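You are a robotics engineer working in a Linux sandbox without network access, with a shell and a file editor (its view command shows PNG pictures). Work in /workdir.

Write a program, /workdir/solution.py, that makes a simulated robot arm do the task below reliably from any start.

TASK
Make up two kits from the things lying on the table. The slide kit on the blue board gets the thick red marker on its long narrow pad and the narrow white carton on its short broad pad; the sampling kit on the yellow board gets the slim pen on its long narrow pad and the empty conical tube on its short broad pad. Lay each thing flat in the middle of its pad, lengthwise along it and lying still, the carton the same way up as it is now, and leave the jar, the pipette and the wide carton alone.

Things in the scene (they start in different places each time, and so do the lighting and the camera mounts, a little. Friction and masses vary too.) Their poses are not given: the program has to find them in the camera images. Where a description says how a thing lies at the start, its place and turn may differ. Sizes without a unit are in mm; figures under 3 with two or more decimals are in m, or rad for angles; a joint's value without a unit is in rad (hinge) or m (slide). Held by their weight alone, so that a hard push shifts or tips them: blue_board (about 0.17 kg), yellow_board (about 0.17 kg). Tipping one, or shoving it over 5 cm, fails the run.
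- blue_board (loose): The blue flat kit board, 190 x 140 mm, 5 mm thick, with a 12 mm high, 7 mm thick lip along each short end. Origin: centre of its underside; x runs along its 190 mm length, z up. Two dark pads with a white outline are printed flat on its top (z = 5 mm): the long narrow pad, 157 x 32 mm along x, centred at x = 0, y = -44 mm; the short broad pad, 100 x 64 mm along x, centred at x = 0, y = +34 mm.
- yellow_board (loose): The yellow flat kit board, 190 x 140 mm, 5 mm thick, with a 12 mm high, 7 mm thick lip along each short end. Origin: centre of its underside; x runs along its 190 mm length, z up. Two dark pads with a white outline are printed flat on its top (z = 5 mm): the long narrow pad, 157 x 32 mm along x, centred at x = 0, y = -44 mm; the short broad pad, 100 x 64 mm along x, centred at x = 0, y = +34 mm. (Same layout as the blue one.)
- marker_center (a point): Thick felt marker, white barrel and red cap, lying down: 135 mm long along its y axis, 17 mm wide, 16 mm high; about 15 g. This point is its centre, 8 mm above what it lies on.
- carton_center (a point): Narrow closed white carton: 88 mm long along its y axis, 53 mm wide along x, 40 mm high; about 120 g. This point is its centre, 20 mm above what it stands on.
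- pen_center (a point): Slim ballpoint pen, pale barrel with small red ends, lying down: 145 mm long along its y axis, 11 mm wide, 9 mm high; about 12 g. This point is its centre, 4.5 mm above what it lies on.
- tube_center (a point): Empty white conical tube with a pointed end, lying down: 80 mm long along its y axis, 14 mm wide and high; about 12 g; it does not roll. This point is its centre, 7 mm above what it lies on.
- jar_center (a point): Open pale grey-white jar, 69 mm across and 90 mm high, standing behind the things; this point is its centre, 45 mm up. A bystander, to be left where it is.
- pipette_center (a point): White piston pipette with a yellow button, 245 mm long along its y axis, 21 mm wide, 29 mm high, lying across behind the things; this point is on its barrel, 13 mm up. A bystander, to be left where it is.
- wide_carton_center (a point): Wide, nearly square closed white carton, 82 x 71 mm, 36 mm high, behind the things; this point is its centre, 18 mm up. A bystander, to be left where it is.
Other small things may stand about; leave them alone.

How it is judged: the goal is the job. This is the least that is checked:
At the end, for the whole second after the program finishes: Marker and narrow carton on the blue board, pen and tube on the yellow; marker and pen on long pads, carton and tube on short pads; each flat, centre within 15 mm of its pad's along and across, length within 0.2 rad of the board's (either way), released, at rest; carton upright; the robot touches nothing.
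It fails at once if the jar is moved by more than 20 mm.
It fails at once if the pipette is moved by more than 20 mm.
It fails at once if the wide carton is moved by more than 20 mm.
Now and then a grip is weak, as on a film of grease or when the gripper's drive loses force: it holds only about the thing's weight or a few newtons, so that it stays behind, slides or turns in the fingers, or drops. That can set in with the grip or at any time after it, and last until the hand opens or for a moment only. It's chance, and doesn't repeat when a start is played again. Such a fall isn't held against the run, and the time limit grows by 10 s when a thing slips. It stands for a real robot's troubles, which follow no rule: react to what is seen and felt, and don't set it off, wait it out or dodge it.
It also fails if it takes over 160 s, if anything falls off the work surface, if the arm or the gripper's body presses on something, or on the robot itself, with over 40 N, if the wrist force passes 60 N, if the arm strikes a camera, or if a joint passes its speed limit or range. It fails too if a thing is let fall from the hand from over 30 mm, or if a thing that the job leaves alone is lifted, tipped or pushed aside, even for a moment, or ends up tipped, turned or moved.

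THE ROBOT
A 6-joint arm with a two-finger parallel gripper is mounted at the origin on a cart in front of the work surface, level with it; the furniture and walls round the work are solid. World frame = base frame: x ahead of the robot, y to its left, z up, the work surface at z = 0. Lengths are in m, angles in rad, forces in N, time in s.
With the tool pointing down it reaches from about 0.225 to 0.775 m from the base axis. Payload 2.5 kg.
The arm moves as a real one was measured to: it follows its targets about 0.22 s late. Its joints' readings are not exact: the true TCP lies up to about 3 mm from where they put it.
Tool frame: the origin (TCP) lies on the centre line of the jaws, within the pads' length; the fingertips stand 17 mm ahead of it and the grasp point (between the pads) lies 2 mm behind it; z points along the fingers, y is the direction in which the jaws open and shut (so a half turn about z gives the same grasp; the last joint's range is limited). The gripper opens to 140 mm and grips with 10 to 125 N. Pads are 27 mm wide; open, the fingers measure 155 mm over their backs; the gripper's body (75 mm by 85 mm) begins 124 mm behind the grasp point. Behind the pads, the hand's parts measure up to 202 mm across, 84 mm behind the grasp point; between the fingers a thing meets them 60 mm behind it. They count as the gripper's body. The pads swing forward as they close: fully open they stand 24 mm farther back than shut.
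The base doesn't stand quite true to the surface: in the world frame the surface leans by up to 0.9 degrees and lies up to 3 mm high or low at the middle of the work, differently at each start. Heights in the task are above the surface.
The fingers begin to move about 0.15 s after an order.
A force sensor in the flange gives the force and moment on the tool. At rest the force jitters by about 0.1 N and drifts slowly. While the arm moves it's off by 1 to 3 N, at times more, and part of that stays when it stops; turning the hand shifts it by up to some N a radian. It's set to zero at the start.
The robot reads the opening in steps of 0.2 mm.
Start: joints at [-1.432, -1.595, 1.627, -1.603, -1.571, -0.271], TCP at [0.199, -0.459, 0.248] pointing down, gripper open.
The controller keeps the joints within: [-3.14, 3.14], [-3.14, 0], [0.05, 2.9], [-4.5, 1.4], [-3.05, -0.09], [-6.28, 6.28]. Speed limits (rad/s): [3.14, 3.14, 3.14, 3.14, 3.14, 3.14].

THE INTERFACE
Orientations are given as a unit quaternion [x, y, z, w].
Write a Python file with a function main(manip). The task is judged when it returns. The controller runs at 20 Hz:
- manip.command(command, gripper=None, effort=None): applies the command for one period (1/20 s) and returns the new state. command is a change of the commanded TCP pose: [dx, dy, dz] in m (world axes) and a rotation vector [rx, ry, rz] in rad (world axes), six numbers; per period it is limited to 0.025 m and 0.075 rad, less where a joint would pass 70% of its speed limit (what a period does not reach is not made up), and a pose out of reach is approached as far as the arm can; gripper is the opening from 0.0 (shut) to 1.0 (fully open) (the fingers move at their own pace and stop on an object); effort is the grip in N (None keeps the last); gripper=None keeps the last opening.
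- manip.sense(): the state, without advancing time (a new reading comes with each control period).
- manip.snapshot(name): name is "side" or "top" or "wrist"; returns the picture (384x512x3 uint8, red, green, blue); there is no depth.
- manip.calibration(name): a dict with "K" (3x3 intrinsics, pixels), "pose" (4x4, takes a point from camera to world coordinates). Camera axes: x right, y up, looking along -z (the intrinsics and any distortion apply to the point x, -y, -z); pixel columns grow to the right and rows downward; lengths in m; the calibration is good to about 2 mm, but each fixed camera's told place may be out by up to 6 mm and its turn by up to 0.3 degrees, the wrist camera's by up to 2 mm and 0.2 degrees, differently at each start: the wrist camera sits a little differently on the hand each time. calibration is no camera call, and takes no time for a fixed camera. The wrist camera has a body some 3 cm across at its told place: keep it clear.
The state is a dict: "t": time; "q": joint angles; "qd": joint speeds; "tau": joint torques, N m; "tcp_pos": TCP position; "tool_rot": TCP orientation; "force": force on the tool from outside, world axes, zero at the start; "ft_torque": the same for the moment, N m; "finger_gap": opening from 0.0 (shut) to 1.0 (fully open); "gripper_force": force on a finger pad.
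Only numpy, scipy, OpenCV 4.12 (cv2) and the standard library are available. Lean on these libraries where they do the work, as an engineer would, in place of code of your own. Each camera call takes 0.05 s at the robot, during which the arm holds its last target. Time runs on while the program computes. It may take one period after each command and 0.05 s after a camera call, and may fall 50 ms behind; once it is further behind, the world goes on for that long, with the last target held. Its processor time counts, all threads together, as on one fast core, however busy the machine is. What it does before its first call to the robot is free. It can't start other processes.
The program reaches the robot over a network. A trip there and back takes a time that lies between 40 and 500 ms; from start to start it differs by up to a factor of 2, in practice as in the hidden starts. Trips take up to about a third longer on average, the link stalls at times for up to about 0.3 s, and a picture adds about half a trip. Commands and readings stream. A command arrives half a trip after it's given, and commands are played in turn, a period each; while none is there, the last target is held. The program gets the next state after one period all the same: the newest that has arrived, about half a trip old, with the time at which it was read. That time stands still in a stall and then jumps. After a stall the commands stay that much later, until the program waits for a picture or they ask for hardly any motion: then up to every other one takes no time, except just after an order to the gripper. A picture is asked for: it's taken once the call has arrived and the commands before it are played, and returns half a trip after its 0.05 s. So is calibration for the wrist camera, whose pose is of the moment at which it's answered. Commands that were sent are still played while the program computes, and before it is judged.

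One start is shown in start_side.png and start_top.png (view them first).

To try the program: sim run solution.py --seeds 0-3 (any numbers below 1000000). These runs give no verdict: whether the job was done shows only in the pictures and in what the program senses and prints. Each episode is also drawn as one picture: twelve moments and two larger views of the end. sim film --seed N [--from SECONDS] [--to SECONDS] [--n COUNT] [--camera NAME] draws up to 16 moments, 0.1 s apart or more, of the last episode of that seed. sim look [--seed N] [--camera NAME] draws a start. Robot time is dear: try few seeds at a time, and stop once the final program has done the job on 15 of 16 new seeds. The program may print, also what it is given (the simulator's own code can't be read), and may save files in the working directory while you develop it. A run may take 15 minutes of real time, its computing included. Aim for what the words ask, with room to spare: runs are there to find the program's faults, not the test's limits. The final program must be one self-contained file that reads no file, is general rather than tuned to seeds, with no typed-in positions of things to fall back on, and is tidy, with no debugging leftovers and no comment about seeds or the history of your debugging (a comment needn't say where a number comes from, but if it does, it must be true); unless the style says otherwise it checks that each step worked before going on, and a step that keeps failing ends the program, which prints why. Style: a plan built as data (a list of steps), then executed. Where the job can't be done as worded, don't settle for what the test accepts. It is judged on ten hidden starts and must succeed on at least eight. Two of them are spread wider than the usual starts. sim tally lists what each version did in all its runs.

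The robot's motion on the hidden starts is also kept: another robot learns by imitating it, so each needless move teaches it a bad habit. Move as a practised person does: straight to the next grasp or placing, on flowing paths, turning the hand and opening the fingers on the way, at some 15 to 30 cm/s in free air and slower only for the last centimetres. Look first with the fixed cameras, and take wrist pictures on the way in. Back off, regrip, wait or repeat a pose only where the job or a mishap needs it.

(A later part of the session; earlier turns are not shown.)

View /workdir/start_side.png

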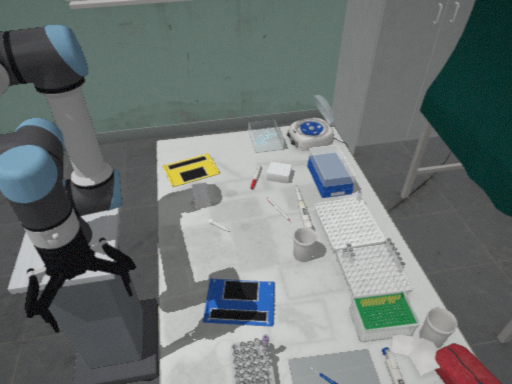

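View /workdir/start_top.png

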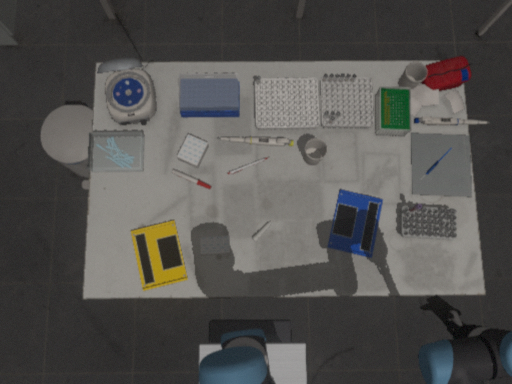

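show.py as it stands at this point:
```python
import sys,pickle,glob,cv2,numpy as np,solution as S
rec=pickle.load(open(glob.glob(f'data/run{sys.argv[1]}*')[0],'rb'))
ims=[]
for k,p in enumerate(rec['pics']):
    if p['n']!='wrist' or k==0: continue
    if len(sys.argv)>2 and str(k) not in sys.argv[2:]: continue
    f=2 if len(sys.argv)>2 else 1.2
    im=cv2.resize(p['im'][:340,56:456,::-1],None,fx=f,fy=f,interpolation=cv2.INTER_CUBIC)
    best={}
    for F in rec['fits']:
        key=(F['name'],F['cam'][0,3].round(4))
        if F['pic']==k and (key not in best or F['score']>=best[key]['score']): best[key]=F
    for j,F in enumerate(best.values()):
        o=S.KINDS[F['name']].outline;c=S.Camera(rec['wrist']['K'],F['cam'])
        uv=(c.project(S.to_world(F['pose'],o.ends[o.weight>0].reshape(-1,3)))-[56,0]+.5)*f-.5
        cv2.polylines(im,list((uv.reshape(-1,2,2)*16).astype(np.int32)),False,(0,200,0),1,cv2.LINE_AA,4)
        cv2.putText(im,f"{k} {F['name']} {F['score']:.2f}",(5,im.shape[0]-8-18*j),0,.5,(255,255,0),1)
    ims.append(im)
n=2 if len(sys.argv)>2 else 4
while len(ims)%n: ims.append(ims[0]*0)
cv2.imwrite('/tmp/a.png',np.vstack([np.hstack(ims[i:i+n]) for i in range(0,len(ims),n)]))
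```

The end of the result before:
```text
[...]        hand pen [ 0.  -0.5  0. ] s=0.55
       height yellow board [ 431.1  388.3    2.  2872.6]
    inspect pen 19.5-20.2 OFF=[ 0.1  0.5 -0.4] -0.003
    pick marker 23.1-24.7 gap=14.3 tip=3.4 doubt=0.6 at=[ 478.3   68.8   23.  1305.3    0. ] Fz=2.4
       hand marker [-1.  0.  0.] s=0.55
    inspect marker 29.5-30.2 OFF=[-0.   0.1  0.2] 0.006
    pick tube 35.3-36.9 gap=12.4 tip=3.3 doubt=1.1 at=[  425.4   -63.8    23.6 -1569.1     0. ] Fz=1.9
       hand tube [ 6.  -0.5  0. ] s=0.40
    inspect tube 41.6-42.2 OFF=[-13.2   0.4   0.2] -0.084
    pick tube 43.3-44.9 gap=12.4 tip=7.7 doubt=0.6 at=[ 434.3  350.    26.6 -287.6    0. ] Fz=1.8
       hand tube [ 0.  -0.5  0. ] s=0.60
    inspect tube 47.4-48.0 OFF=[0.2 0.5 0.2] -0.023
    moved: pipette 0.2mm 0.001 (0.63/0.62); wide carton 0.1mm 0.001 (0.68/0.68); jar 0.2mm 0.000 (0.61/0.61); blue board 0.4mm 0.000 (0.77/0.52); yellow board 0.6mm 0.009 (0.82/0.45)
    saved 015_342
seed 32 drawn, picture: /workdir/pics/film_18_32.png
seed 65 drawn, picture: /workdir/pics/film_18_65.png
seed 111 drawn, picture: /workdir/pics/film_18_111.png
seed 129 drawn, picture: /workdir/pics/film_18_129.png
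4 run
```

```bash
cd /workdir; python3 show.py 015 12 13 14 15; cp /tmp/a.png /tmp/b.png; python3 show.py 013 3 4;  python3 -c "
import cv2,numpy as np,pickle,glob
r=pickle.load(open(glob.glob('data/run012*')[0],'rb'));t=[p['im'][...,::-1] for p in r['pics'] if p['n']=='top']
cv2.imwrite('/tmp/a.png',np.vstack([cv2.imread('/tmp/a.png'),np.hstack([cv2.convertScaleAbs(cv2.resize(i[100:220,170:370],None,fx=4,fy=4,interpolation=cv2.INTER_CUBIC),alpha=1.4) for i in t])]))
r=pickle.load(open(glob.glob('data/run015*')[0],'rb'));print('\n'.join(r['events'][-24:]))
"
```

View /tmp/b.png

View /tmp/a.png

```text
   fit yellow board d=[-0.   1.7  0.   3.3] z=1.7 s=0.63
carry tube 36.9-40.2 
place tube 40.2-41.6 
   fit tube d=[ 13.2  -0.4   0.  -84. ] z=6.9 s=0.79
inspect tube 41.6-42.2 OFF=[-13.2   0.4   0.2] -0.084
   fit yellow board d=[ 0.5 -1.   0.  -8.2] z=1.8 s=0.57
   fit tube d=[-0.1 -0.1  0.  62.1] z=6.9 s=0.89
approach tube 42.2-43.3 
pick tube 43.3-44.9 gap=12.4 tip=7.7 doubt=0.6 at=[ 434.3  350.    26.6 -287.6    0. ] Fz=1.8
   hand tube [ 0.  -0.5  0. ] s=0.60
   fit yellow board d=[-1.7  0.2  0.   7.4] z=1.7 s=0.62
carry tube 44.9-46.1 
place tube 46.1-47.4 
   fit tube d=[  0.2   0.5   0.  -23. ] z=6.9 s=0.90
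inspect tube 47.4-48.0 OFF=[0.2 0.5 0.2] -0.023
   fit blue board d=[-1.6 -0.   0.  -9.4] z=3.1 s=0.52
   fit marker d=[  4.1   0.1   0.  -21.3] z=8.2 s=0.90
   fit blue board d=[-1.6 -0.   0.  -9.4] z=3.1 s=0.52
   fit carton d=[  1.9   0.9   0.  -13.7] z=7.9 s=0.94
   fit yellow board d=[ 1.6 -0.1  0.  -0.7] z=1.7 s=0.73
   fit pen d=[-0.7  0.7  0.  -0.7] z=6.5 s=0.65
   fit yellow board d=[ 1.6 -0.1  0.  -0.7] z=1.7 s=0.73
   fit tube d=[0.  0.  0.  7.8] z=6.9 s=0.91
moved: pipette 0.2mm 0.001 (0.63/0.62); wide carton 0.1mm 0.001 (0.68/0.68); jar 0.2mm 0.000 (0.61/0.61); blue board 0.4mm 0.000 (0.77/0.52); yellow board 0.6mm 0.009 (0.82/0.45)
```

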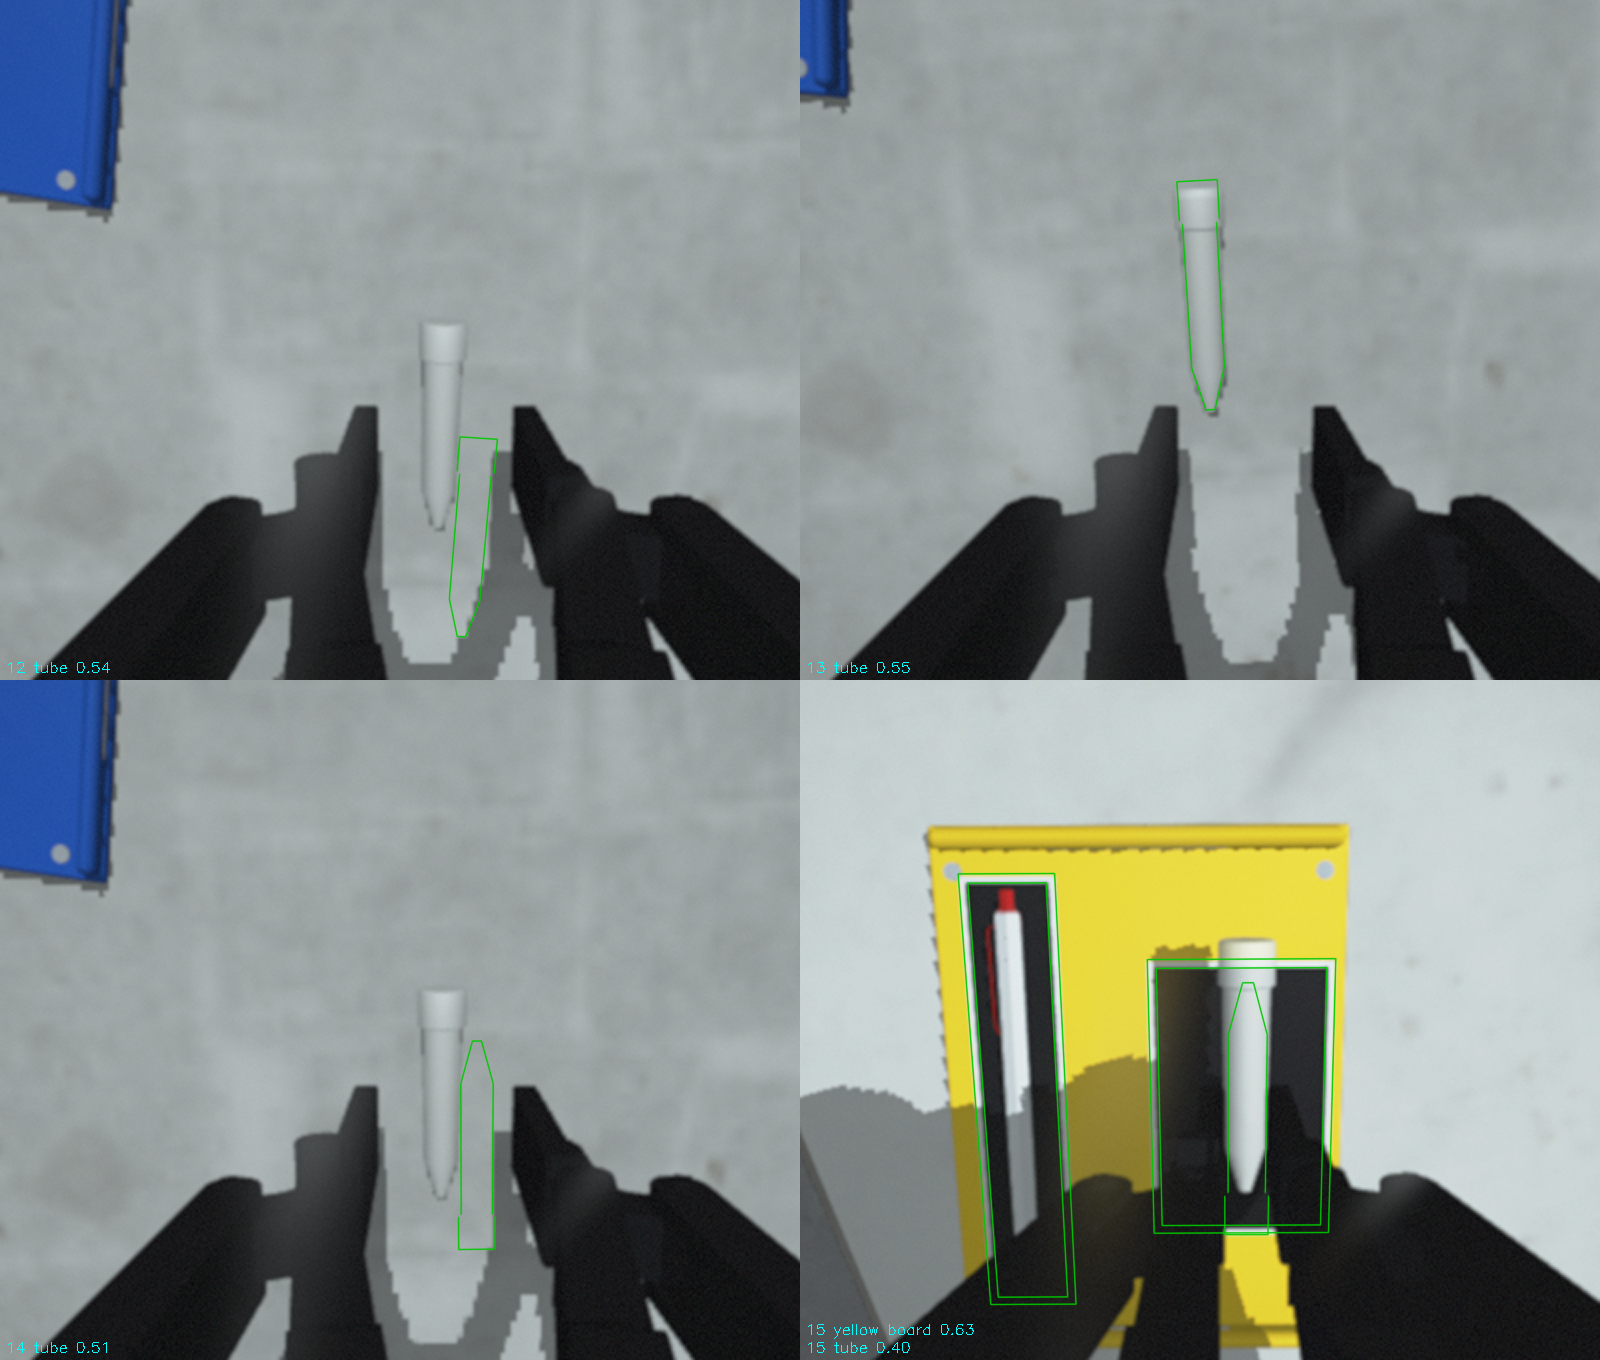

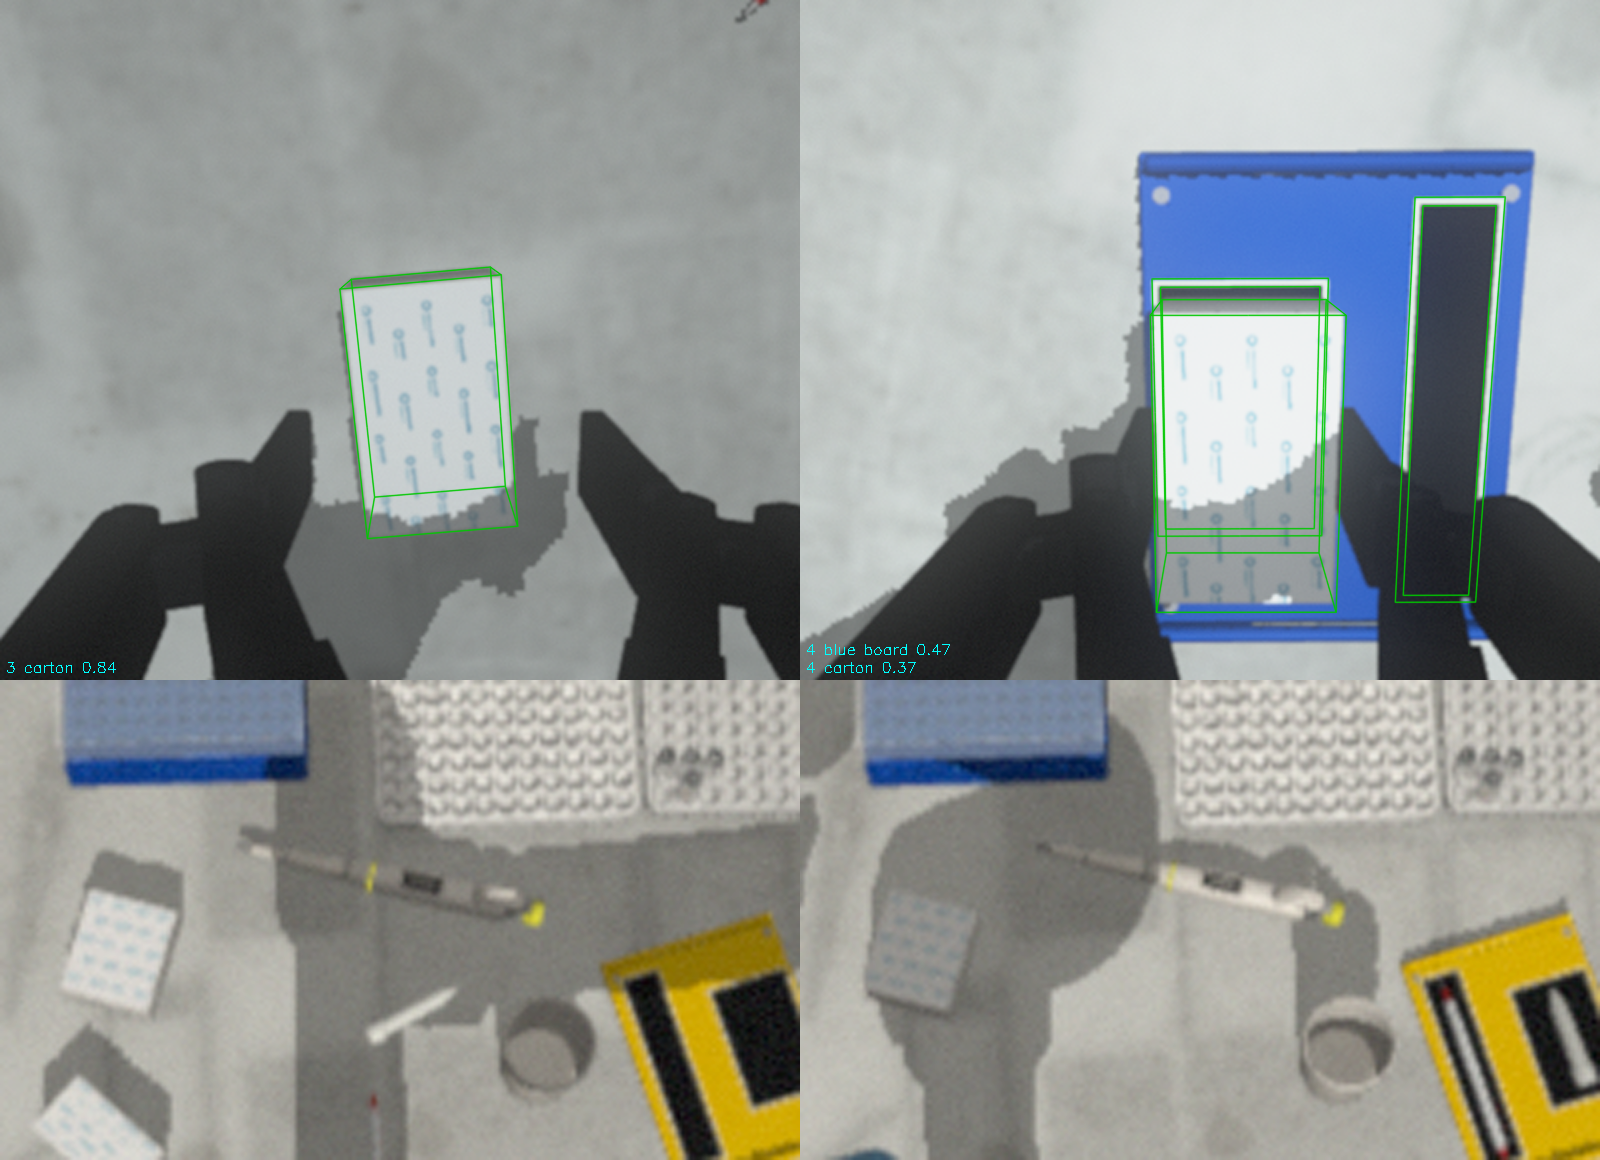

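```bash
cd /workdir; cat > tubes.py <<'E'
import pickle,glob,numpy as np,solution as S,cv2
def view(r,k,cam):
    p=r['pics'][k];v=S.View(p['im'],S.Camera(r['wrist']['K'],r['mount']));v=v.masked(1 - cv2.dilate(v.covered(S.hand_solids(p['b']['finger_gap']*.14)), np.ones((5, 5))));v.camera=S.Camera(r['wrist']['K'],cam);return v
def cases(name='tube'):
    out=[]
    for f in sorted(glob.glob('data/run*')):
        r=pickle.load(open(f,'rb'))
        Fs={x['pic']:x for x in r['fits'] if x['name']==name and abs(x['cam'][0,3])>.1 and x['cam'][2,3]<.6 and r['pics'][x['pic']]['n']=='wrist'}
        for k,F in Fs.items():
            pose=F['pose']
            if name=='tube' and f[8:11]=='015' and k in(12,14): pose=Fs[13]['pose']
            P=r['pics'][min(k+1,len(r['pics'])-1)].get('poses') or r['poses']
            out.append((f[8:11],k,view(r,k,F['cam']),pose,P))
    return out
if __name__=='__main__':
    ims=[]
    for f,k,v,p,P in cases():
        if S.lies_on_board(P,p) and len(ims)%5: continue
        im=v.rectified(v.rgb[...,::-1].copy(),p+[0,0,.007,0],.00025,460)[150:310].astype(np.uint8).copy()
        for y in (80-26,80+26): cv2.line(im,(0,y),(30,y),(0,0,255))
        for x in (70,390): cv2.line(im,(x,0),(x,20),(0,0,255))
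        ims.append(cv2.putText(im,f'{f} {k}',(100,15),0,.5,(255,0,0)))
    while len(ims)%4: ims.append(ims[0]*0)
    cv2.imwrite('/tmp/a.png',np.vstack([np.hstack(ims[i:i+4]) for i in range(0,len(ims),4)]))
E
python3 tubes.py
```

View /tmp/a.png

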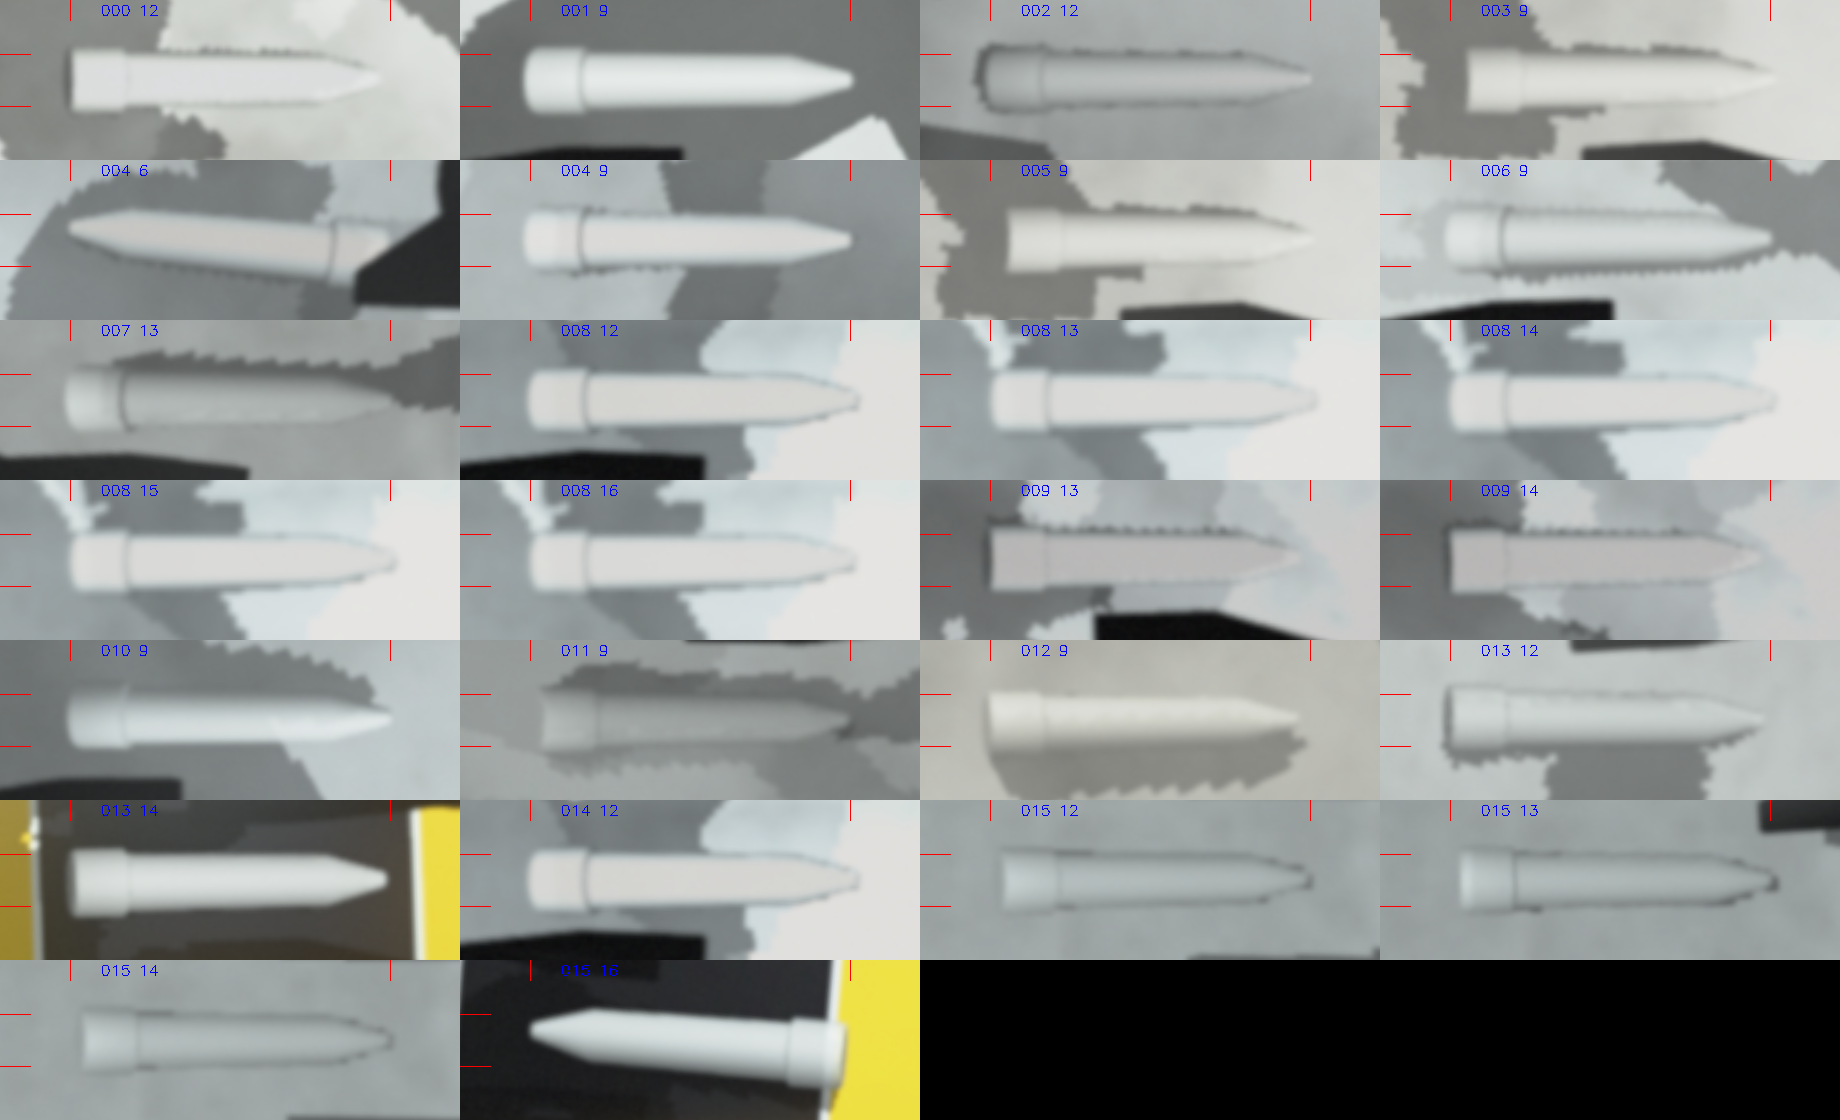

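```bash
cd /workdir; wc -l part_*.py; cat part_vision.py
```

```bash
cd /workdir; sed -n 1,420p part_act.py
```

```bash
cd /workdir; sed -n '421,$p' part_act.py; cat tubes.py t3.py devtail.py; sim tally
```

```text
  652 part_act.py
  564 part_vision.py
 1216 total
"""Make up the slide kit and the sampling kit.

The fixed cameras find everything on the table, by fitting outline models to the pictures. From
that a list of steps is built and executed. A wrist picture on the way in to each grasp and each
placing corrects the target and measures the height of the table, which is too stiff to feel for.

A pose is [x, y, z, yaw]: the middle of a thing's underside and the heading of its length.
"""
import collections
import copy
import itertools
from dataclasses import dataclass

import cv2
import numpy as np
from scipy.ndimage import gaussian_filter1d, maximum_filter
from scipy.optimize import least_squares
from scipy.spatial import ConvexHull
from scipy.spatial.transform import Rotation

cv2.setNumThreads(1)
MM = 1e-3


class Failure(Exception):
    """A step did not work."""


def heading(yaw):
    return np.array([np.cos(yaw), np.sin(yaw), 0.0])


def to_world(pose, points):
    """Points given in the frame of a pose, in world coordinates."""
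    return Rotation.from_euler("z", pose[3]).apply(points) + pose[:3]


def to_local(pose, points):
    return Rotation.from_euler("z", -pose[3]).apply(np.asarray(points) - pose[:3])


def half_turn(angle):
    """The smallest angle that differs from this one by half turns."""
    return (angle + np.pi / 2) % np.pi - np.pi / 2


def grid(*axes):
    return np.stack(np.meshgrid(*axes, indexing="ij"), -1).reshape(-1, len(axes))


def spread(half, step):
    n = int(round(half / step))
    return np.arange(-n, n + 1) * step


# ---------------------------------------------------------------- outline models

WHITE, RED = 0, 1  # picture channels
UP = (0.0, 0.0, 1.0)


class Outline:
    """The straight edges by which a thing is recognised. Sizes are given in mm."""

    def __init__(self):
        self.ends = np.zeros((0, 2, 3), np.float32)
        self.faces = np.zeros((0, 2, 3), np.float32)
        self.channel, self.reverse, self.weight = np.zeros(0, int), np.zeros(0), np.zeros(0)

    def edge(self, a, b, channel=WHITE, sign=1, reverse=-0.3, faces=(UP, UP), weight=None):
        """Add an edge that is brighter to its left (sign 1) or right (-1) and is seen if one of its
        faces is. Contrast the other way round counts `reverse` times as much."""
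        length = np.linalg.norm(np.subtract(b, a))
        n = int(np.ceil(length / 32))
        knots = np.linspace(a, b, n + 1)[::sign] * MM
        self.ends = np.r_[self.ends, np.stack([knots[:-1], knots[1:]], 1)].astype(np.float32)
        self.faces = np.r_[self.faces, [faces] * n].astype(np.float32)
        self.channel = np.r_[self.channel, [channel] * n]
        self.reverse = np.r_[self.reverse, [reverse] * n]
        self.weight = np.r_[self.weight, [(weight or length) / n] * n]
        return self

    def rectangle(self, length, width, z, x=0, y=0, **looks):
        corners = [(x + i * length / 2, y + j * width / 2, z) for i, j in ((-1, -1), (1, -1), (1, 1), (-1, 1))]
        for a, b in zip(corners, corners[1:] + corners[:1]):
            self.edge(a, b, **looks)
        return self

    def box(self, length, width, height):
        self.rectangle(length, width, height)
        for i, j in itertools.product((-1, 1), repeat=2):
            x, y = i * length / 2, j * width / 2
            self.edge((x, y, 0), (x, y, height), reverse=1, faces=((i, 0, 0), (0, j, 0)))
            far, face = ((-x, y, 0), (0, j, 0)) if i == j else ((x, -y, 0), (i, 0, 0))
            self.edge((x, y, 0), far, reverse=1, faces=(face, face), weight=35)
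            # an edge that runs on past a corner counts against the box
            self.edge((x + 6 * i, y, height), (x + 26 * i, y, height), sign=-i * j, weight=-14)
            self.edge((x, y + 6 * j, height), (x, y + 26 * j, height), sign=i * j, weight=-14)
        return self

    def rod(self, profile, z, channel=WHITE, closed=(True, True), weight=None):
        """Add a round part, given as (place along it, radius) pairs, with or without its ends."""
        for (x0, r0), (x1, r1) in zip(profile, profile[1:]):
            self.edge((x0, -r0, z), (x1, -r1, z), channel, weight=weight)
            self.edge((x1, r1, z), (x0, r0, z), channel, weight=weight)
        for (x, r), way, shut in zip((profile[0], profile[-1]), (-1, 1), closed):
            if shut:
                self.edge((x, -way * r, z), (x, way * r, z), channel, weight=weight or 20)
        return self

    def ring(self, radius, z, **looks):
        points = [radius * heading(a) + (0, 0, z) for a in np.linspace(0, 2 * np.pi, 13)]
        for a, b in zip(points, points[1:]):
            self.edge(a, b, **looks)
        return self


@dataclass(frozen=True)
class Kind:
    size: tuple  # length, width, height
    outline: Outline


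PADS = {"long": (157, 32, -44), "short": (100, 64, 34)}  # length, width, y on the board, in mm
BOARD_TOP, LIP_WIDTH, LIP_TOP = 5 * MM, 7 * MM, 17 * MM


def board_outline():
    outline = Outline()
    for length, width, y in PADS.values():  # each pad has a white rim 3 mm wide
        outline.rectangle(length, width, 5, y=y).rectangle(length - 6, width - 6, 5, y=y, sign=-1)
    return outline


BOARD = Kind((0.190, 0.140, LIP_TOP), board_outline())
KINDS = {
    "blue board": BOARD,
    "yellow board": BOARD,
    "marker": Kind((0.135, 0.017, 0.016), Outline()
                   .rod([(-67, 5.8), (-54, 6.8), (22, 6.8)], 8, closed=(False, False))
                   .rod([(22.5, 7.8), (67.5, 6)], 8, RED, closed=(False, False), weight=40)
                   .edge((-67.5, 5, 12), (-67.5, -5, 12), weight=25)
                   .edge((22.5, 6, 14), (22.5, -6, 14), RED, weight=40)
                   .edge((67.5, -5, 12), (67.5, 5, 12), RED, weight=40)),
    "pen": Kind((0.145, 0.011, 0.009), Outline()
                .rod([(-61, 4), (54, 4)], 4.5, closed=(False, False), weight=70)
                .rod([(-72.5, 2.2), (-66.3, 2.2)], 4.5, RED, weight=20)
                .rod([(56, 2.8), (66, 1.4)], 4.5, RED, weight=20)),
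    "tube": Kind((0.080, 0.014, 0.014), Outline()
                 .rod([(-40, 6.8), (-27, 6.8)], 7, closed=(True, False))
                 .rod([(-26, 5.8), (24, 5.8), (39.5, 1.6)], 7, closed=(False, True))),
    "carton": Kind((0.088, 0.053, 0.040), Outline().box(88, 53, 40)),
    # close up, in the hand's shadow, the top can be darker than the table
    "carton close up": Kind((0.088, 0.053, 0.040), Outline().rectangle(88, 53, 40, reverse=0.7)),
    "wide carton": Kind((0.082, 0.071, 0.036), Outline().box(82, 71, 36)),
    "pipette": Kind((0.245, 0.021, 0.029), Outline()
                    .rod([(-112, 3.5), (-84, 4)], 14, closed=(False, False))
                    .rod([(-83, 6.3), (-34, 7), (-10, 9), (90, 9.5)], 14, closed=(False, False))
                    .rectangle(30, 11, 25, x=26, sign=-1)),  # its dark display
    "jar": Kind((0.069, 0.069, 0.090), Outline().ring(35.5, 90).ring(30, 90, sign=-1).ring(32, 0, reverse=1)),
}
RED_SPOTS = {"marker": (0.032, 0.045, 0.058), "pen": (-0.0695, 0.060)}  # along each, from its centre

# The hand, about the TCP: x along the jaws, y across them, z up.
FULL_GAP, FINGER_THICK, FINGER_WIDE = 0.140, 7.2 * MM, 0.027


def tip_drop(gap):
    """How far the fingertips stand below the TCP. They swing on links 100 mm long."""
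    return 0.017 - 0.1 * (1 - np.sqrt(1 - (gap / 0.2 - 0.049) ** 2))


def open_fingers_outline():
    outline, z = Outline(), -tip_drop(FULL_GAP) / MM
    front, inner, outer = FINGER_WIDE / 2 / MM, FULL_GAP / 2 / MM, (FULL_GAP / 2 + FINGER_THICK) / MM
    for side in (-1, 1):
        rim = [(front, side * outer, z + 40), (front, side * outer, z), (front, side * inner, z), (-front, side * inner, z)]
        for a, b in zip(rim, rim[1:]):
            outline.edge(a, b, sign=side, weight=30)
    return outline


KINDS["fingers"] = Kind((0.155, 0.155, 0), open_fingers_outline())


def hand_solids(gap):
    """Convex sets of corners that together enclose the fingers, their links and the palm."""
    tip, inner = -tip_drop(gap), gap / 2
    blade = grid((-0.0135, 0.0135), (inner, inner + FINGER_THICK), (tip, tip + 0.07))
    pin = grid((-0.0135, 0.021), (inner, inner + 0.016), (tip + 0.066, tip + 0.08))
    links = np.r_[grid((-0.017, 0.017), (inner, inner + 0.030), (tip + 0.078,)),
                  grid((-0.019, 0.019), (0.006, 0.060), (0.15,))]
    palm = grid((-0.019, 0.019), (-0.045, 0.045), (0.126, 0.16))
    return [solid * (1, side, 1) for solid in (blade, pin, links) for side in (-1, 1)] + [palm]


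# ---------------------------------------------------------------- pictures

class Camera:
    def __init__(self, intrinsics, pose):
        self.intrinsics, self.pose = np.array(intrinsics, float), np.array(pose, float)

    @property
    def matrix(self):
        return self.intrinsics @ np.diag([1, -1, -1]) @ np.linalg.inv(self.pose)[:3]

    def project(self, points):
        matrix = self.matrix.astype(points.dtype)
        image = (points.reshape(-1, 3) @ matrix[:, :3].T + matrix[:, 3]).reshape(points.shape)
        return image[..., :2] / image[..., 2:]

    def on_plane(self, pixels, z):
        """The points at height z that are seen at these pixels."""
        rays = np.c_[pixels, np.ones(len(pixels))] @ np.linalg.inv(self.matrix[:, :3]).T
        return self.pose[:3, 3] + rays * (z - self.pose[2, 3]) / rays[:, 2:]


class View:
    """A picture, as whiteness and redness with their gradients, and the camera that took it."""

    def __init__(self, picture, camera):
        self.camera = camera
        self.rgb = cv2.GaussianBlur(picture.astype(np.float32), (0, 0), 0.6)
        r, g, b = cv2.split(self.rgb)
        grey = (r + g + b) / 3
        tint = np.maximum(grey - np.minimum(r, b) - 12, 0)
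        self.white = (grey - tint) / np.float32(np.percentile(grey[::4, ::4], 90))
        self.red = np.maximum(r - np.maximum(g, b) + 4, 0) / (1.2 * r + 25)
        self.gain = 1 / np.maximum(cv2.dilate(self.white, np.ones((9, 9))), 0.3)  # evens out shadows
        self.slopes = cv2.merge([cv2.Sobel(channel, -1, dx, 1 - dx, scale=1 / 8) * gain
                                 for channel, gain in ((self.white, self.gain), (self.red, 0.5)) for dx in (1, 0)])
        self.open = np.ones(grey.shape, np.uint8)

    def masked(self, mask):
        """This view, blind where the mask is 0."""
        view = copy.copy(self)
        view.slopes = cv2.bitwise_and(self.slopes, self.slopes, mask=mask)
        view.gain, view.open = self.gain * mask, self.open * mask
        return view

    def covered(self, solids):
        """A mask of the pixels covered by convex solids, each given by its corners."""
        mask = np.zeros_like(self.open)
        for corners in solids:
            cv2.fillConvexPoly(mask, cv2.convexHull(self.camera.project(corners).round().astype(np.int32)), 1)
        return mask

    def without(self, poses, margin=4 * MM):
        """This view, blind to the things at these poses."""
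        cube = grid((-0.5, 0.5), (-0.5, 0.5), (0, 1))
        solids = [to_world(pose, cube * np.add(KINDS[name].size, (2 * margin, 2 * margin, 0)))
                  for name, pose in poses.items()]
        return self.masked(1 - self.covered(solids))

    def sample(self, image, points):
        return cv2.remap(image, self.camera.project(points).astype(np.float32)[None], None, cv2.INTER_LINEAR)[0]

    def roughness(self, points):
        """The share of these points at which the picture has an edge."""
        slope = np.linalg.norm(self.sample(self.slopes, points)[:, :2], axis=1)
        return np.mean(slope ** 2 / (slope ** 2 + 0.04 ** 2))

    def rectified(self, image, pose, step, n):
        """An n by n map of the level plane through a pose; columns run along its heading."""
        along, across = step * heading(pose[3]), step * heading(pose[3] + np.pi / 2)
        corner = pose[:3] - (n - 1) / 2 * (along + across)
        plane = np.r_[np.c_[along, across, corner], [[0, 0, 1]]]
        return cv2.warpPerspective(image, self.camera.matrix @ plane, (n, n),
                                   flags=cv2.INTER_LINEAR | cv2.WARP_INVERSE_MAP)

    def support(self, outline, poses, knee):
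        """How well the picture bears out each pose of an outline, 0 to 1. Edge contrast of
        about `knee` per pixel counts half."""
        poses = poses.astype(np.float32)
        c, s = np.cos(poses[:, 3, None, None]), np.sin(poses[:, 3, None, None])

        def turned(v):
            x, y, z = np.moveaxis(v, -1, 0)
            return np.stack([c * x - s * y, s * x + c * y, z + 0 * c], -1)

        ends = turned(outline.ends) + poses[:, None, None, :3]
        pixels = self.camera.project(ends)
        start, run = pixels[:, :, 0], pixels[:, :, 1] - pixels[:, :, 0]
        shares = (np.arange(8, dtype=np.float32) + 0.5) / 8
        u, v = ((start[..., k, None] + run[..., k, None] * shares).reshape(len(poses), -1) for k in (0, 1))
        slopes = cv2.remap(self.slopes, u, v, cv2.INTER_LINEAR)
        slopes = cv2.resize(slopes, (len(outline.weight), len(poses)), interpolation=cv2.INTER_AREA)
        slopes = np.where(outline.channel[:, None] == RED, slopes[..., 2:], slopes[..., :2])
        rise = (slopes[..., 0] * run[..., 1] - slopes[..., 1] * run[..., 0]) / (np.hypot(run[..., 0], run[..., 1]) + 1e-3)
        sight = self.camera.pose[:3, 3].astype(np.float32) - ends[:, :, :1]
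        facing = (turned(outline.faces) * sight).sum(-1).max(-1) > 0
        merit = rise / (np.abs(rise) + knee)
        return (np.where(merit > 0, merit, -merit * outline.reverse) * facing) @ outline.weight / outline.weight.clip(0).sum()


FAINT, CLEAR, SHARP = 0.015, 0.06, 0.3  # contrast knees: to find a thing, to place it, to size it


def support(views, outline, poses, knee=FAINT):
    chunks = np.array_split(poses, 1 + len(poses) // 1000)
    return np.concatenate([np.mean([v.support(outline, c, knee) for v in views], 0) for c in chunks])


def polish(views, name, poses, step, rounds=5, knee=FAINT, free_height=False):
    """Climb from each pose to the best one nearby. Returns the poses and supports, best first."""
    kind, poses = KINDS[name], np.array(poses, float, ndmin=2)
    moves = grid(*[(0, -1, 1)] * 2, (0, -1, 1) if free_height else (0,), (0, -1, 1))
    moves = moves * step * (1, 1, 3, 2 / kind.size[0])
    if free_height:  # height changes run along the line of sight
        sight = views[0].camera.pose[:3, 3] - poses[0, :3]
        moves[:, :2] += moves[:, 2:3] * sight[:2] / sight[2]
    for k in range(rounds):
        trials = poses[:, None] + moves * 0.7 ** k
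        scores = support(views, kind.outline, trials.reshape(-1, 4), knee).reshape(len(poses), -1)
        poses = trials[np.arange(len(poses)), scores.argmax(1)]
    order = np.argsort(-scores.max(1))
    return poses[order], scores.max(1)[order]


def distinct(poses, scores, count, apart):
    """The best poses, leaving out those that are close to a better one."""
    marks = np.c_[poses[:, :2], 0.04 * np.cos(poses[:, 3]), 0.04 * np.sin(poses[:, 3])]
    scores, chosen = scores.astype(float), []
    while len(chosen) < count and np.isfinite(scores.max()):
        chosen.append(scores.argmax())
        scores[np.linalg.norm(marks - marks[chosen[-1]], axis=1) < apart] = -np.inf
    return poses[chosen]


def best_of(views, name, poses, step, count=12):
    scores = support(views, KINDS[name].outline, poses)
    return polish(views, name, distinct(poses, scores, count, 4 * step), step)


# ---------------------------------------------------------------- searching the table

TABLE = np.array([[0.30, -0.56], [1.10, 0.56]])  # x and y bounds of the work surface that matter
WORK_AREA = np.array([[0.34, -0.34], [0.77, 0.32]])  # where the arm can pick things
BACK_AREA = np.array([[0.60, -0.42], [0.84, 0.35]])  # behind the things, where the bystanders are


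def within(points, area):
    return np.all((points[:, :2] > area[0]) & (points[:, :2] < area[1]), axis=1)


def colour_peaks(view, image, z, area, least, count):
    """Where on the plane at height z a colour image peaks, strongest first."""
    rows, columns = np.nonzero((image == cv2.dilate(image, np.ones((5, 5)))) & (image > least) & (view.open > 0))
    order = np.argsort(-image[rows, columns])
    points = view.camera.on_plane(np.c_[columns, rows][order], z)
    return points[within(points, area)][:count]


def poses_about(points, offsets, z, turns=120):
    """All poses that have one of the points at one of the offsets along their length."""
    index, offset, yaw = grid(np.arange(len(points)), offsets, np.arange(turns) * 2 * np.pi / turns).T
    centres = points[index.astype(int), :2] - offset[:, None] * np.c_[np.cos(yaw), np.sin(yaw)]
    return np.c_[centres, np.full(len(yaw), z), yaw]


def poses_by_red(views, name, area, z):
    """Poses that put all of the thing's red spots on red."""
    spots, blur = RED_SPOTS[name], 1.5 if name == "marker" else 0.6
    view, height = views[0], KINDS[name].size[2] / 2
    red = (cv2.GaussianBlur(view.red, (0, 0), blur) - cv2.blur(view.red, (41, 41))) * view.open
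    poses = poses_about(colour_peaks(view, red, z + height, area + [[-0.07], [0.07]], 0.02, 6), spots, z, 240)
    if not len(poses):
        return poses
    along = np.c_[np.cos(poses[:, 3]), np.sin(poses[:, 3]), 0 * poses[:, 3]]
    red = cv2.dilate(red, np.ones((2, 2)))
    least = np.min([view.sample(red, poses[:, :3] + spot * along + (0, 0, height)) for spot in spots], 0)
    return poses[least > 0.5 * least.max()]


def scan(rate, area, z, height, count, step=3 * MM, turns=24):
    """The poses at which rate(frame, step, n), a map in a frame of that heading, peaks; best first."""
    n = int(np.linalg.norm(area[1] - area[0]) / step) + 30
    poses, scores = [], []
    for yaw in np.arange(turns) * np.pi / turns:
        frame = np.r_[area.mean(0), z + height, yaw]
        rating = rate(frame, step, n)
        rows, columns = np.nonzero((rating == cv2.dilate(rating, np.ones((9, 9)))) & (rating > 0.02))
        points = to_world(frame, np.c_[columns - (n - 1) / 2, rows - (n - 1) / 2, 0 * rows] * step)
        values = rating[rows, columns] * within(points, area)
        for k in np.argsort(-values)[:min(count, np.count_nonzero(values))]:
            poses.append([*points[k, :2], z, yaw])
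            scores.append(values[k])
    return np.array(poses).reshape(-1, 4)[np.argsort(scores)[::-1]], np.sort(scores)[::-1]


def poses_by_shape(views, name, area, z):
    """Poses at which the views show a pale rectangle the size of the thing's top."""
    length, width, height = (0.06, 0.012, 0.007) if name == "tube" else KINDS[name].size

    def rate(frame, step, n):
        along, across, total = round(length / step / 2), round(width / step / 2), 0
        for view in views:
            plane, gain = view.rectified(view.white, frame, step, n), view.rectified(view.gain, frame, step, n)
            for axis, half, window in ((0, across, (2 * along - 1, 1)), (1, along, (1, 2 * across - 1))):
                slope = cv2.blur(cv2.Sobel(plane, -1, axis, 1 - axis, scale=1 / 8) * gain, window)
                slope /= np.abs(slope) + FAINT
                total = total + np.maximum(np.roll(slope, half, axis), -0.1) + np.maximum(-np.roll(slope, -half, axis), -0.1)
        return total

    poses, _ = scan(rate, area, z, height, 5)
    return np.r_[poses, poses + (0, 0, 0, np.pi)] if name == "tube" else poses


def carton_look(view, name, pose):
    """A carton's top has no edges across it and is a little bluer than the table round it."""
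    top = to_world(pose, grid(spread(0.4, 0.1), spread(0.36, 0.12), [1]) * KINDS[name].size)
    around = to_world(pose, grid((-0.7, -0.25, 0.25, 0.7), (-0.8, 0.8), [1]) * KINDS[name].size)
    tints = [np.median((b - g) / (g + 20)) for _, g, b in (view.sample(view.rgb, p).T for p in (top, around))]
    return 3 * np.clip(tints[0] - tints[1], 0, 0.04) - 0.6 * view.roughness(top)


def ranked(views, name, poses):
    """The best of these poses, polished, with their supports, best first."""
    poses, scores = best_of(views, name, poses, 2 * MM, count=40 if "carton" in name else 16)
    if "carton" in name:
        scores = scores + np.mean([[carton_look(view, name, pose) for pose in poses] for view in views], 0)
    order = np.argsort(-scores)
    return poses[order], scores[order]


def search(views, name, area, z=0.0):
    """Candidate poses of a thing anywhere in an area, with their supports, best first."""
    poses = (poses_by_red if name in RED_SPOTS else poses_by_shape)(views, name, area, z)
    poses = poses[within(poses, area)]
    if not len(poses):
        raise Failure(f"the {name} is not to be seen")
    return ranked(views, name, poses)


def find_tube(top, side):
    """White on white, the tube shows as a short lone line of shade."""
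    disc = cv2.getStructuringElement(cv2.MORPH_ELLIPSE, (5, 5))
    lines = []
    for view in (top, side):
        level = np.log(view.white + 0.1)
        blind = np.float32(1 - view.open)  # shade or light that adjoins a known thing is not a line
        thin = (cv2.morphologyEx(level - 9 * blind, cv2.MORPH_BLACKHAT, disc)
                + 0.5 * cv2.morphologyEx(level + 9 * blind, cv2.MORPH_TOPHAT, disc))
        thin = np.maximum(thin - 0.015, 0)
        lines.append(thin / (thin + 0.05) * view.open)

    def rate(frame, step, n):
        ratings = []
        for view, line in zip((top, side), lines):
            plane = view.rectified(line, frame, step, n)
            band = cv2.dilate(cv2.blur(plane, (7, 2)), np.ones((3, 1)))
            fore, aft, beyond_fore, beyond_aft = (np.roll(band, k, 1) for k in (7, -7, 21, -21))
            body = (np.minimum(np.minimum(fore, aft), band) + (fore + aft + band) / 3) / 2
            around = cv2.blur(plane, (31, 21))
            ratings.append(np.maximum(body - 0.3 * (beyond_fore + beyond_aft) - around, 0))
        free, seen = (cv2.blur(v.rectified(np.float32(v.open), frame, step, n), (21, 7)) for v in (top, side))
        return free ** 2 * cv2.blur(np.sqrt(ratings[0] * (ratings[1] + (1 - seen) * 0.3 * ratings[0])), (3, 3))

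    poses, _ = scan(rate, WORK_AREA, 0.0, 0.006, 1)
    if not len(poses):
        raise Failure("the tube is not to be seen")
    return poses[0]

def find_board(view, name):
    r, g, b = cv2.split(view.rgb)
    colour = (b - r if name == "blue board" else np.minimum(r, g) - b) / (np.maximum(r, b) + 20)
    contours, _ = cv2.findContours((colour > 0.35).astype(np.uint8), cv2.RETR_EXTERNAL, cv2.CHAIN_APPROX_SIMPLE)
    poses = []
    for contour in sorted(contours, key=cv2.contourArea)[-5:]:
        rim = view.camera.on_plane(contour[:, 0], BOARD_TOP)[:, :2]
        centre, sides, angle = cv2.minAreaRect(rim.astype(np.float32))
        if min(sides) > 0.1 and max(sides) < 0.25:
            poses += [[*centre, 0, np.radians(angle + 90 * k)] for k in range(4)]
    if not poses:
        raise Failure(f"the {name} is not to be seen")
    nearby = grid(spread(6 * MM, 3 * MM), spread(6 * MM, 3 * MM), [0], [0])
    poses, scores = best_of([view], name, (np.array(poses)[:, None] + nearby).reshape(-1, 4), 1.5 * MM, count=4)
    return polish([view], name, poses[0], MM, 8, CLEAR)[0][0]


def find_pipette(top):
    r, g, b = cv2.split(top.rgb)
    yellow = cv2.GaussianBlur((np.minimum(r, g) - b) / (g + 60), (0, 0), 1.2)
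    buttons = colour_peaks(top, yellow, 0.015, BACK_AREA, 0.08, 4)
    if not len(buttons):
        raise Failure("the pipette is not to be seen")
    strength = top.sample(yellow, buttons)
    poses = poses_about(buttons[strength > 0.7 * strength[0]], [0.116], 0.0, 240)
    across = np.abs(np.sin(poses[:, 3])) > 0.5
    poses, scores = best_of([top], "pipette", poses[across & within(poses, BACK_AREA)], MM)
    flanks = grid(spread(0.11, 0.005), (-0.03, 0.03), [0])  # it lies on bare table, not on the racks
    return poses[np.argmax(scores - [0.2 * top.roughness(to_world(pose, flanks)) for pose in poses])]


def find_jar(views, step=3 * MM):
    area = BACK_AREA + [[-0.05, -0.05], [0.16, -0.13]]
    frame, n = np.r_[area.mean(0), KINDS["jar"].size[2], 0], int(np.ptp(area, axis=0).max() / step)
    radius = np.hypot(*np.meshgrid(*[spread(0.042, step)] * 2))
    rim = np.exp(-((radius - 0.033) / step) ** 2).astype(np.float32)
    total = 0
    for view in views:
        plane = view.rectified(view.white, frame, step, n)
        ridge = plane - cv2.GaussianBlur(plane, (0, 0), 1.5)
        total = total + cv2.filter2D(ridge / (np.abs(ridge) + 0.03), -1, rim)
    rows, columns = np.nonzero(total == maximum_filter(total, 9))
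    best = np.argsort(-total[rows, columns])[:60]
    points = to_world(frame, np.c_[columns - (n - 1) / 2, rows - (n - 1) / 2, 0 * rows][best] * step)
    points = points[within(points, area)]
    poses, scores = best_of(views, "jar", np.c_[points[:, :2], np.zeros((len(points), 2))], 2 * MM)
    wall = grid(spread(0.016, 0.008), [-0.03], np.arange(0.02, 0.07, 0.008))  # plain, unlike the racks
    return poses[np.argmax(scores - [0.3 * views[1].roughness(pose[:3] + wall) for pose in poses])]


def align_side_camera(side, boards):
    """Nudge the side camera until it sees the boards where the top camera does."""
    corners = grid((-0.07, 0.07), (-0.06, 0.06), (BOARD_TOP,))
    nearby = grid(spread(0.021, 3 * MM), spread(0.027, 3 * MM), [0], [0])
    points, pixels = [], []
    for name, pose in boards.items():
        seen = best_of([side], name, pose + nearby, 1.5 * MM, count=3)[0][0]
        points.append(to_world(pose, corners))
        pixels.append(side.camera.project(to_world(seen, corners)))

    def nudged(x):
        pose = side.camera.pose.copy()
        pose[:3, :3] = Rotation.from_rotvec(x[:3]).as_matrix() @ pose[:3, :3]
        pose[:3, 3] += x[3:]
        return Camera(side.camera.intrinsics, pose)

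    def misfit(x):
        return np.r_[(nudged(x).project(np.array(points)) - pixels).ravel() / 0.5, x / 0.008]

    side.camera = nudged(least_squares(misfit, np.zeros(6), loss="soft_l1").x)


def find_thing(name, top, side, others):
    """The pose of one of the four things, from the fixed cameras, given where others are."""
    table = grid(*TABLE.T, [0.0])
    top, side = (view.masked(view.covered([table])).without(others) for view in (top, side))
    if name == "tube":
        return find_tube(top, side)
    return search([top, side] if name == "carton" else [top], name, WORK_AREA)[0][0]


def survey(top, side):
    """The poses of everything, from the fixed cameras. What is found is hidden from later searches."""
    poses = {name: find_board(top, name) for name in ("blue board", "yellow board")}
    align_side_camera(side, poses)
    for name in ("marker", "pen"):
        poses[name] = find_thing(name, top, side, poses)
    poses["pipette"] = find_pipette(top.without(poses))
    poses["jar"] = find_jar([top.without(poses), side.without(poses)])

    table = grid(*TABLE.T, [0.0])
    views = [view.masked(view.covered([table])).without(poses) for view in (top, side)]
    narrow, wide = search(views, "carton", WORK_AREA), search(views, "wide carton", BACK_AREA)
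    apart = np.linalg.norm(narrow[0][:, None, :2] - wide[0][None, :, :2], axis=2) > 0.06
    poses["wide carton"] = wide[0][((narrow[1][:, None] + wide[1]) * apart).max(0).argmax()]
    poses["carton"] = ranked([view.without(poses) for view in views], "carton", narrow[0])[0][0]

    del poses["marker"]  # its pale barrel is surer now that the cartons are out of the way
    for name in ("marker", "tube"):
        poses[name] = find_thing(name, top, side, poses)
    return poses
```

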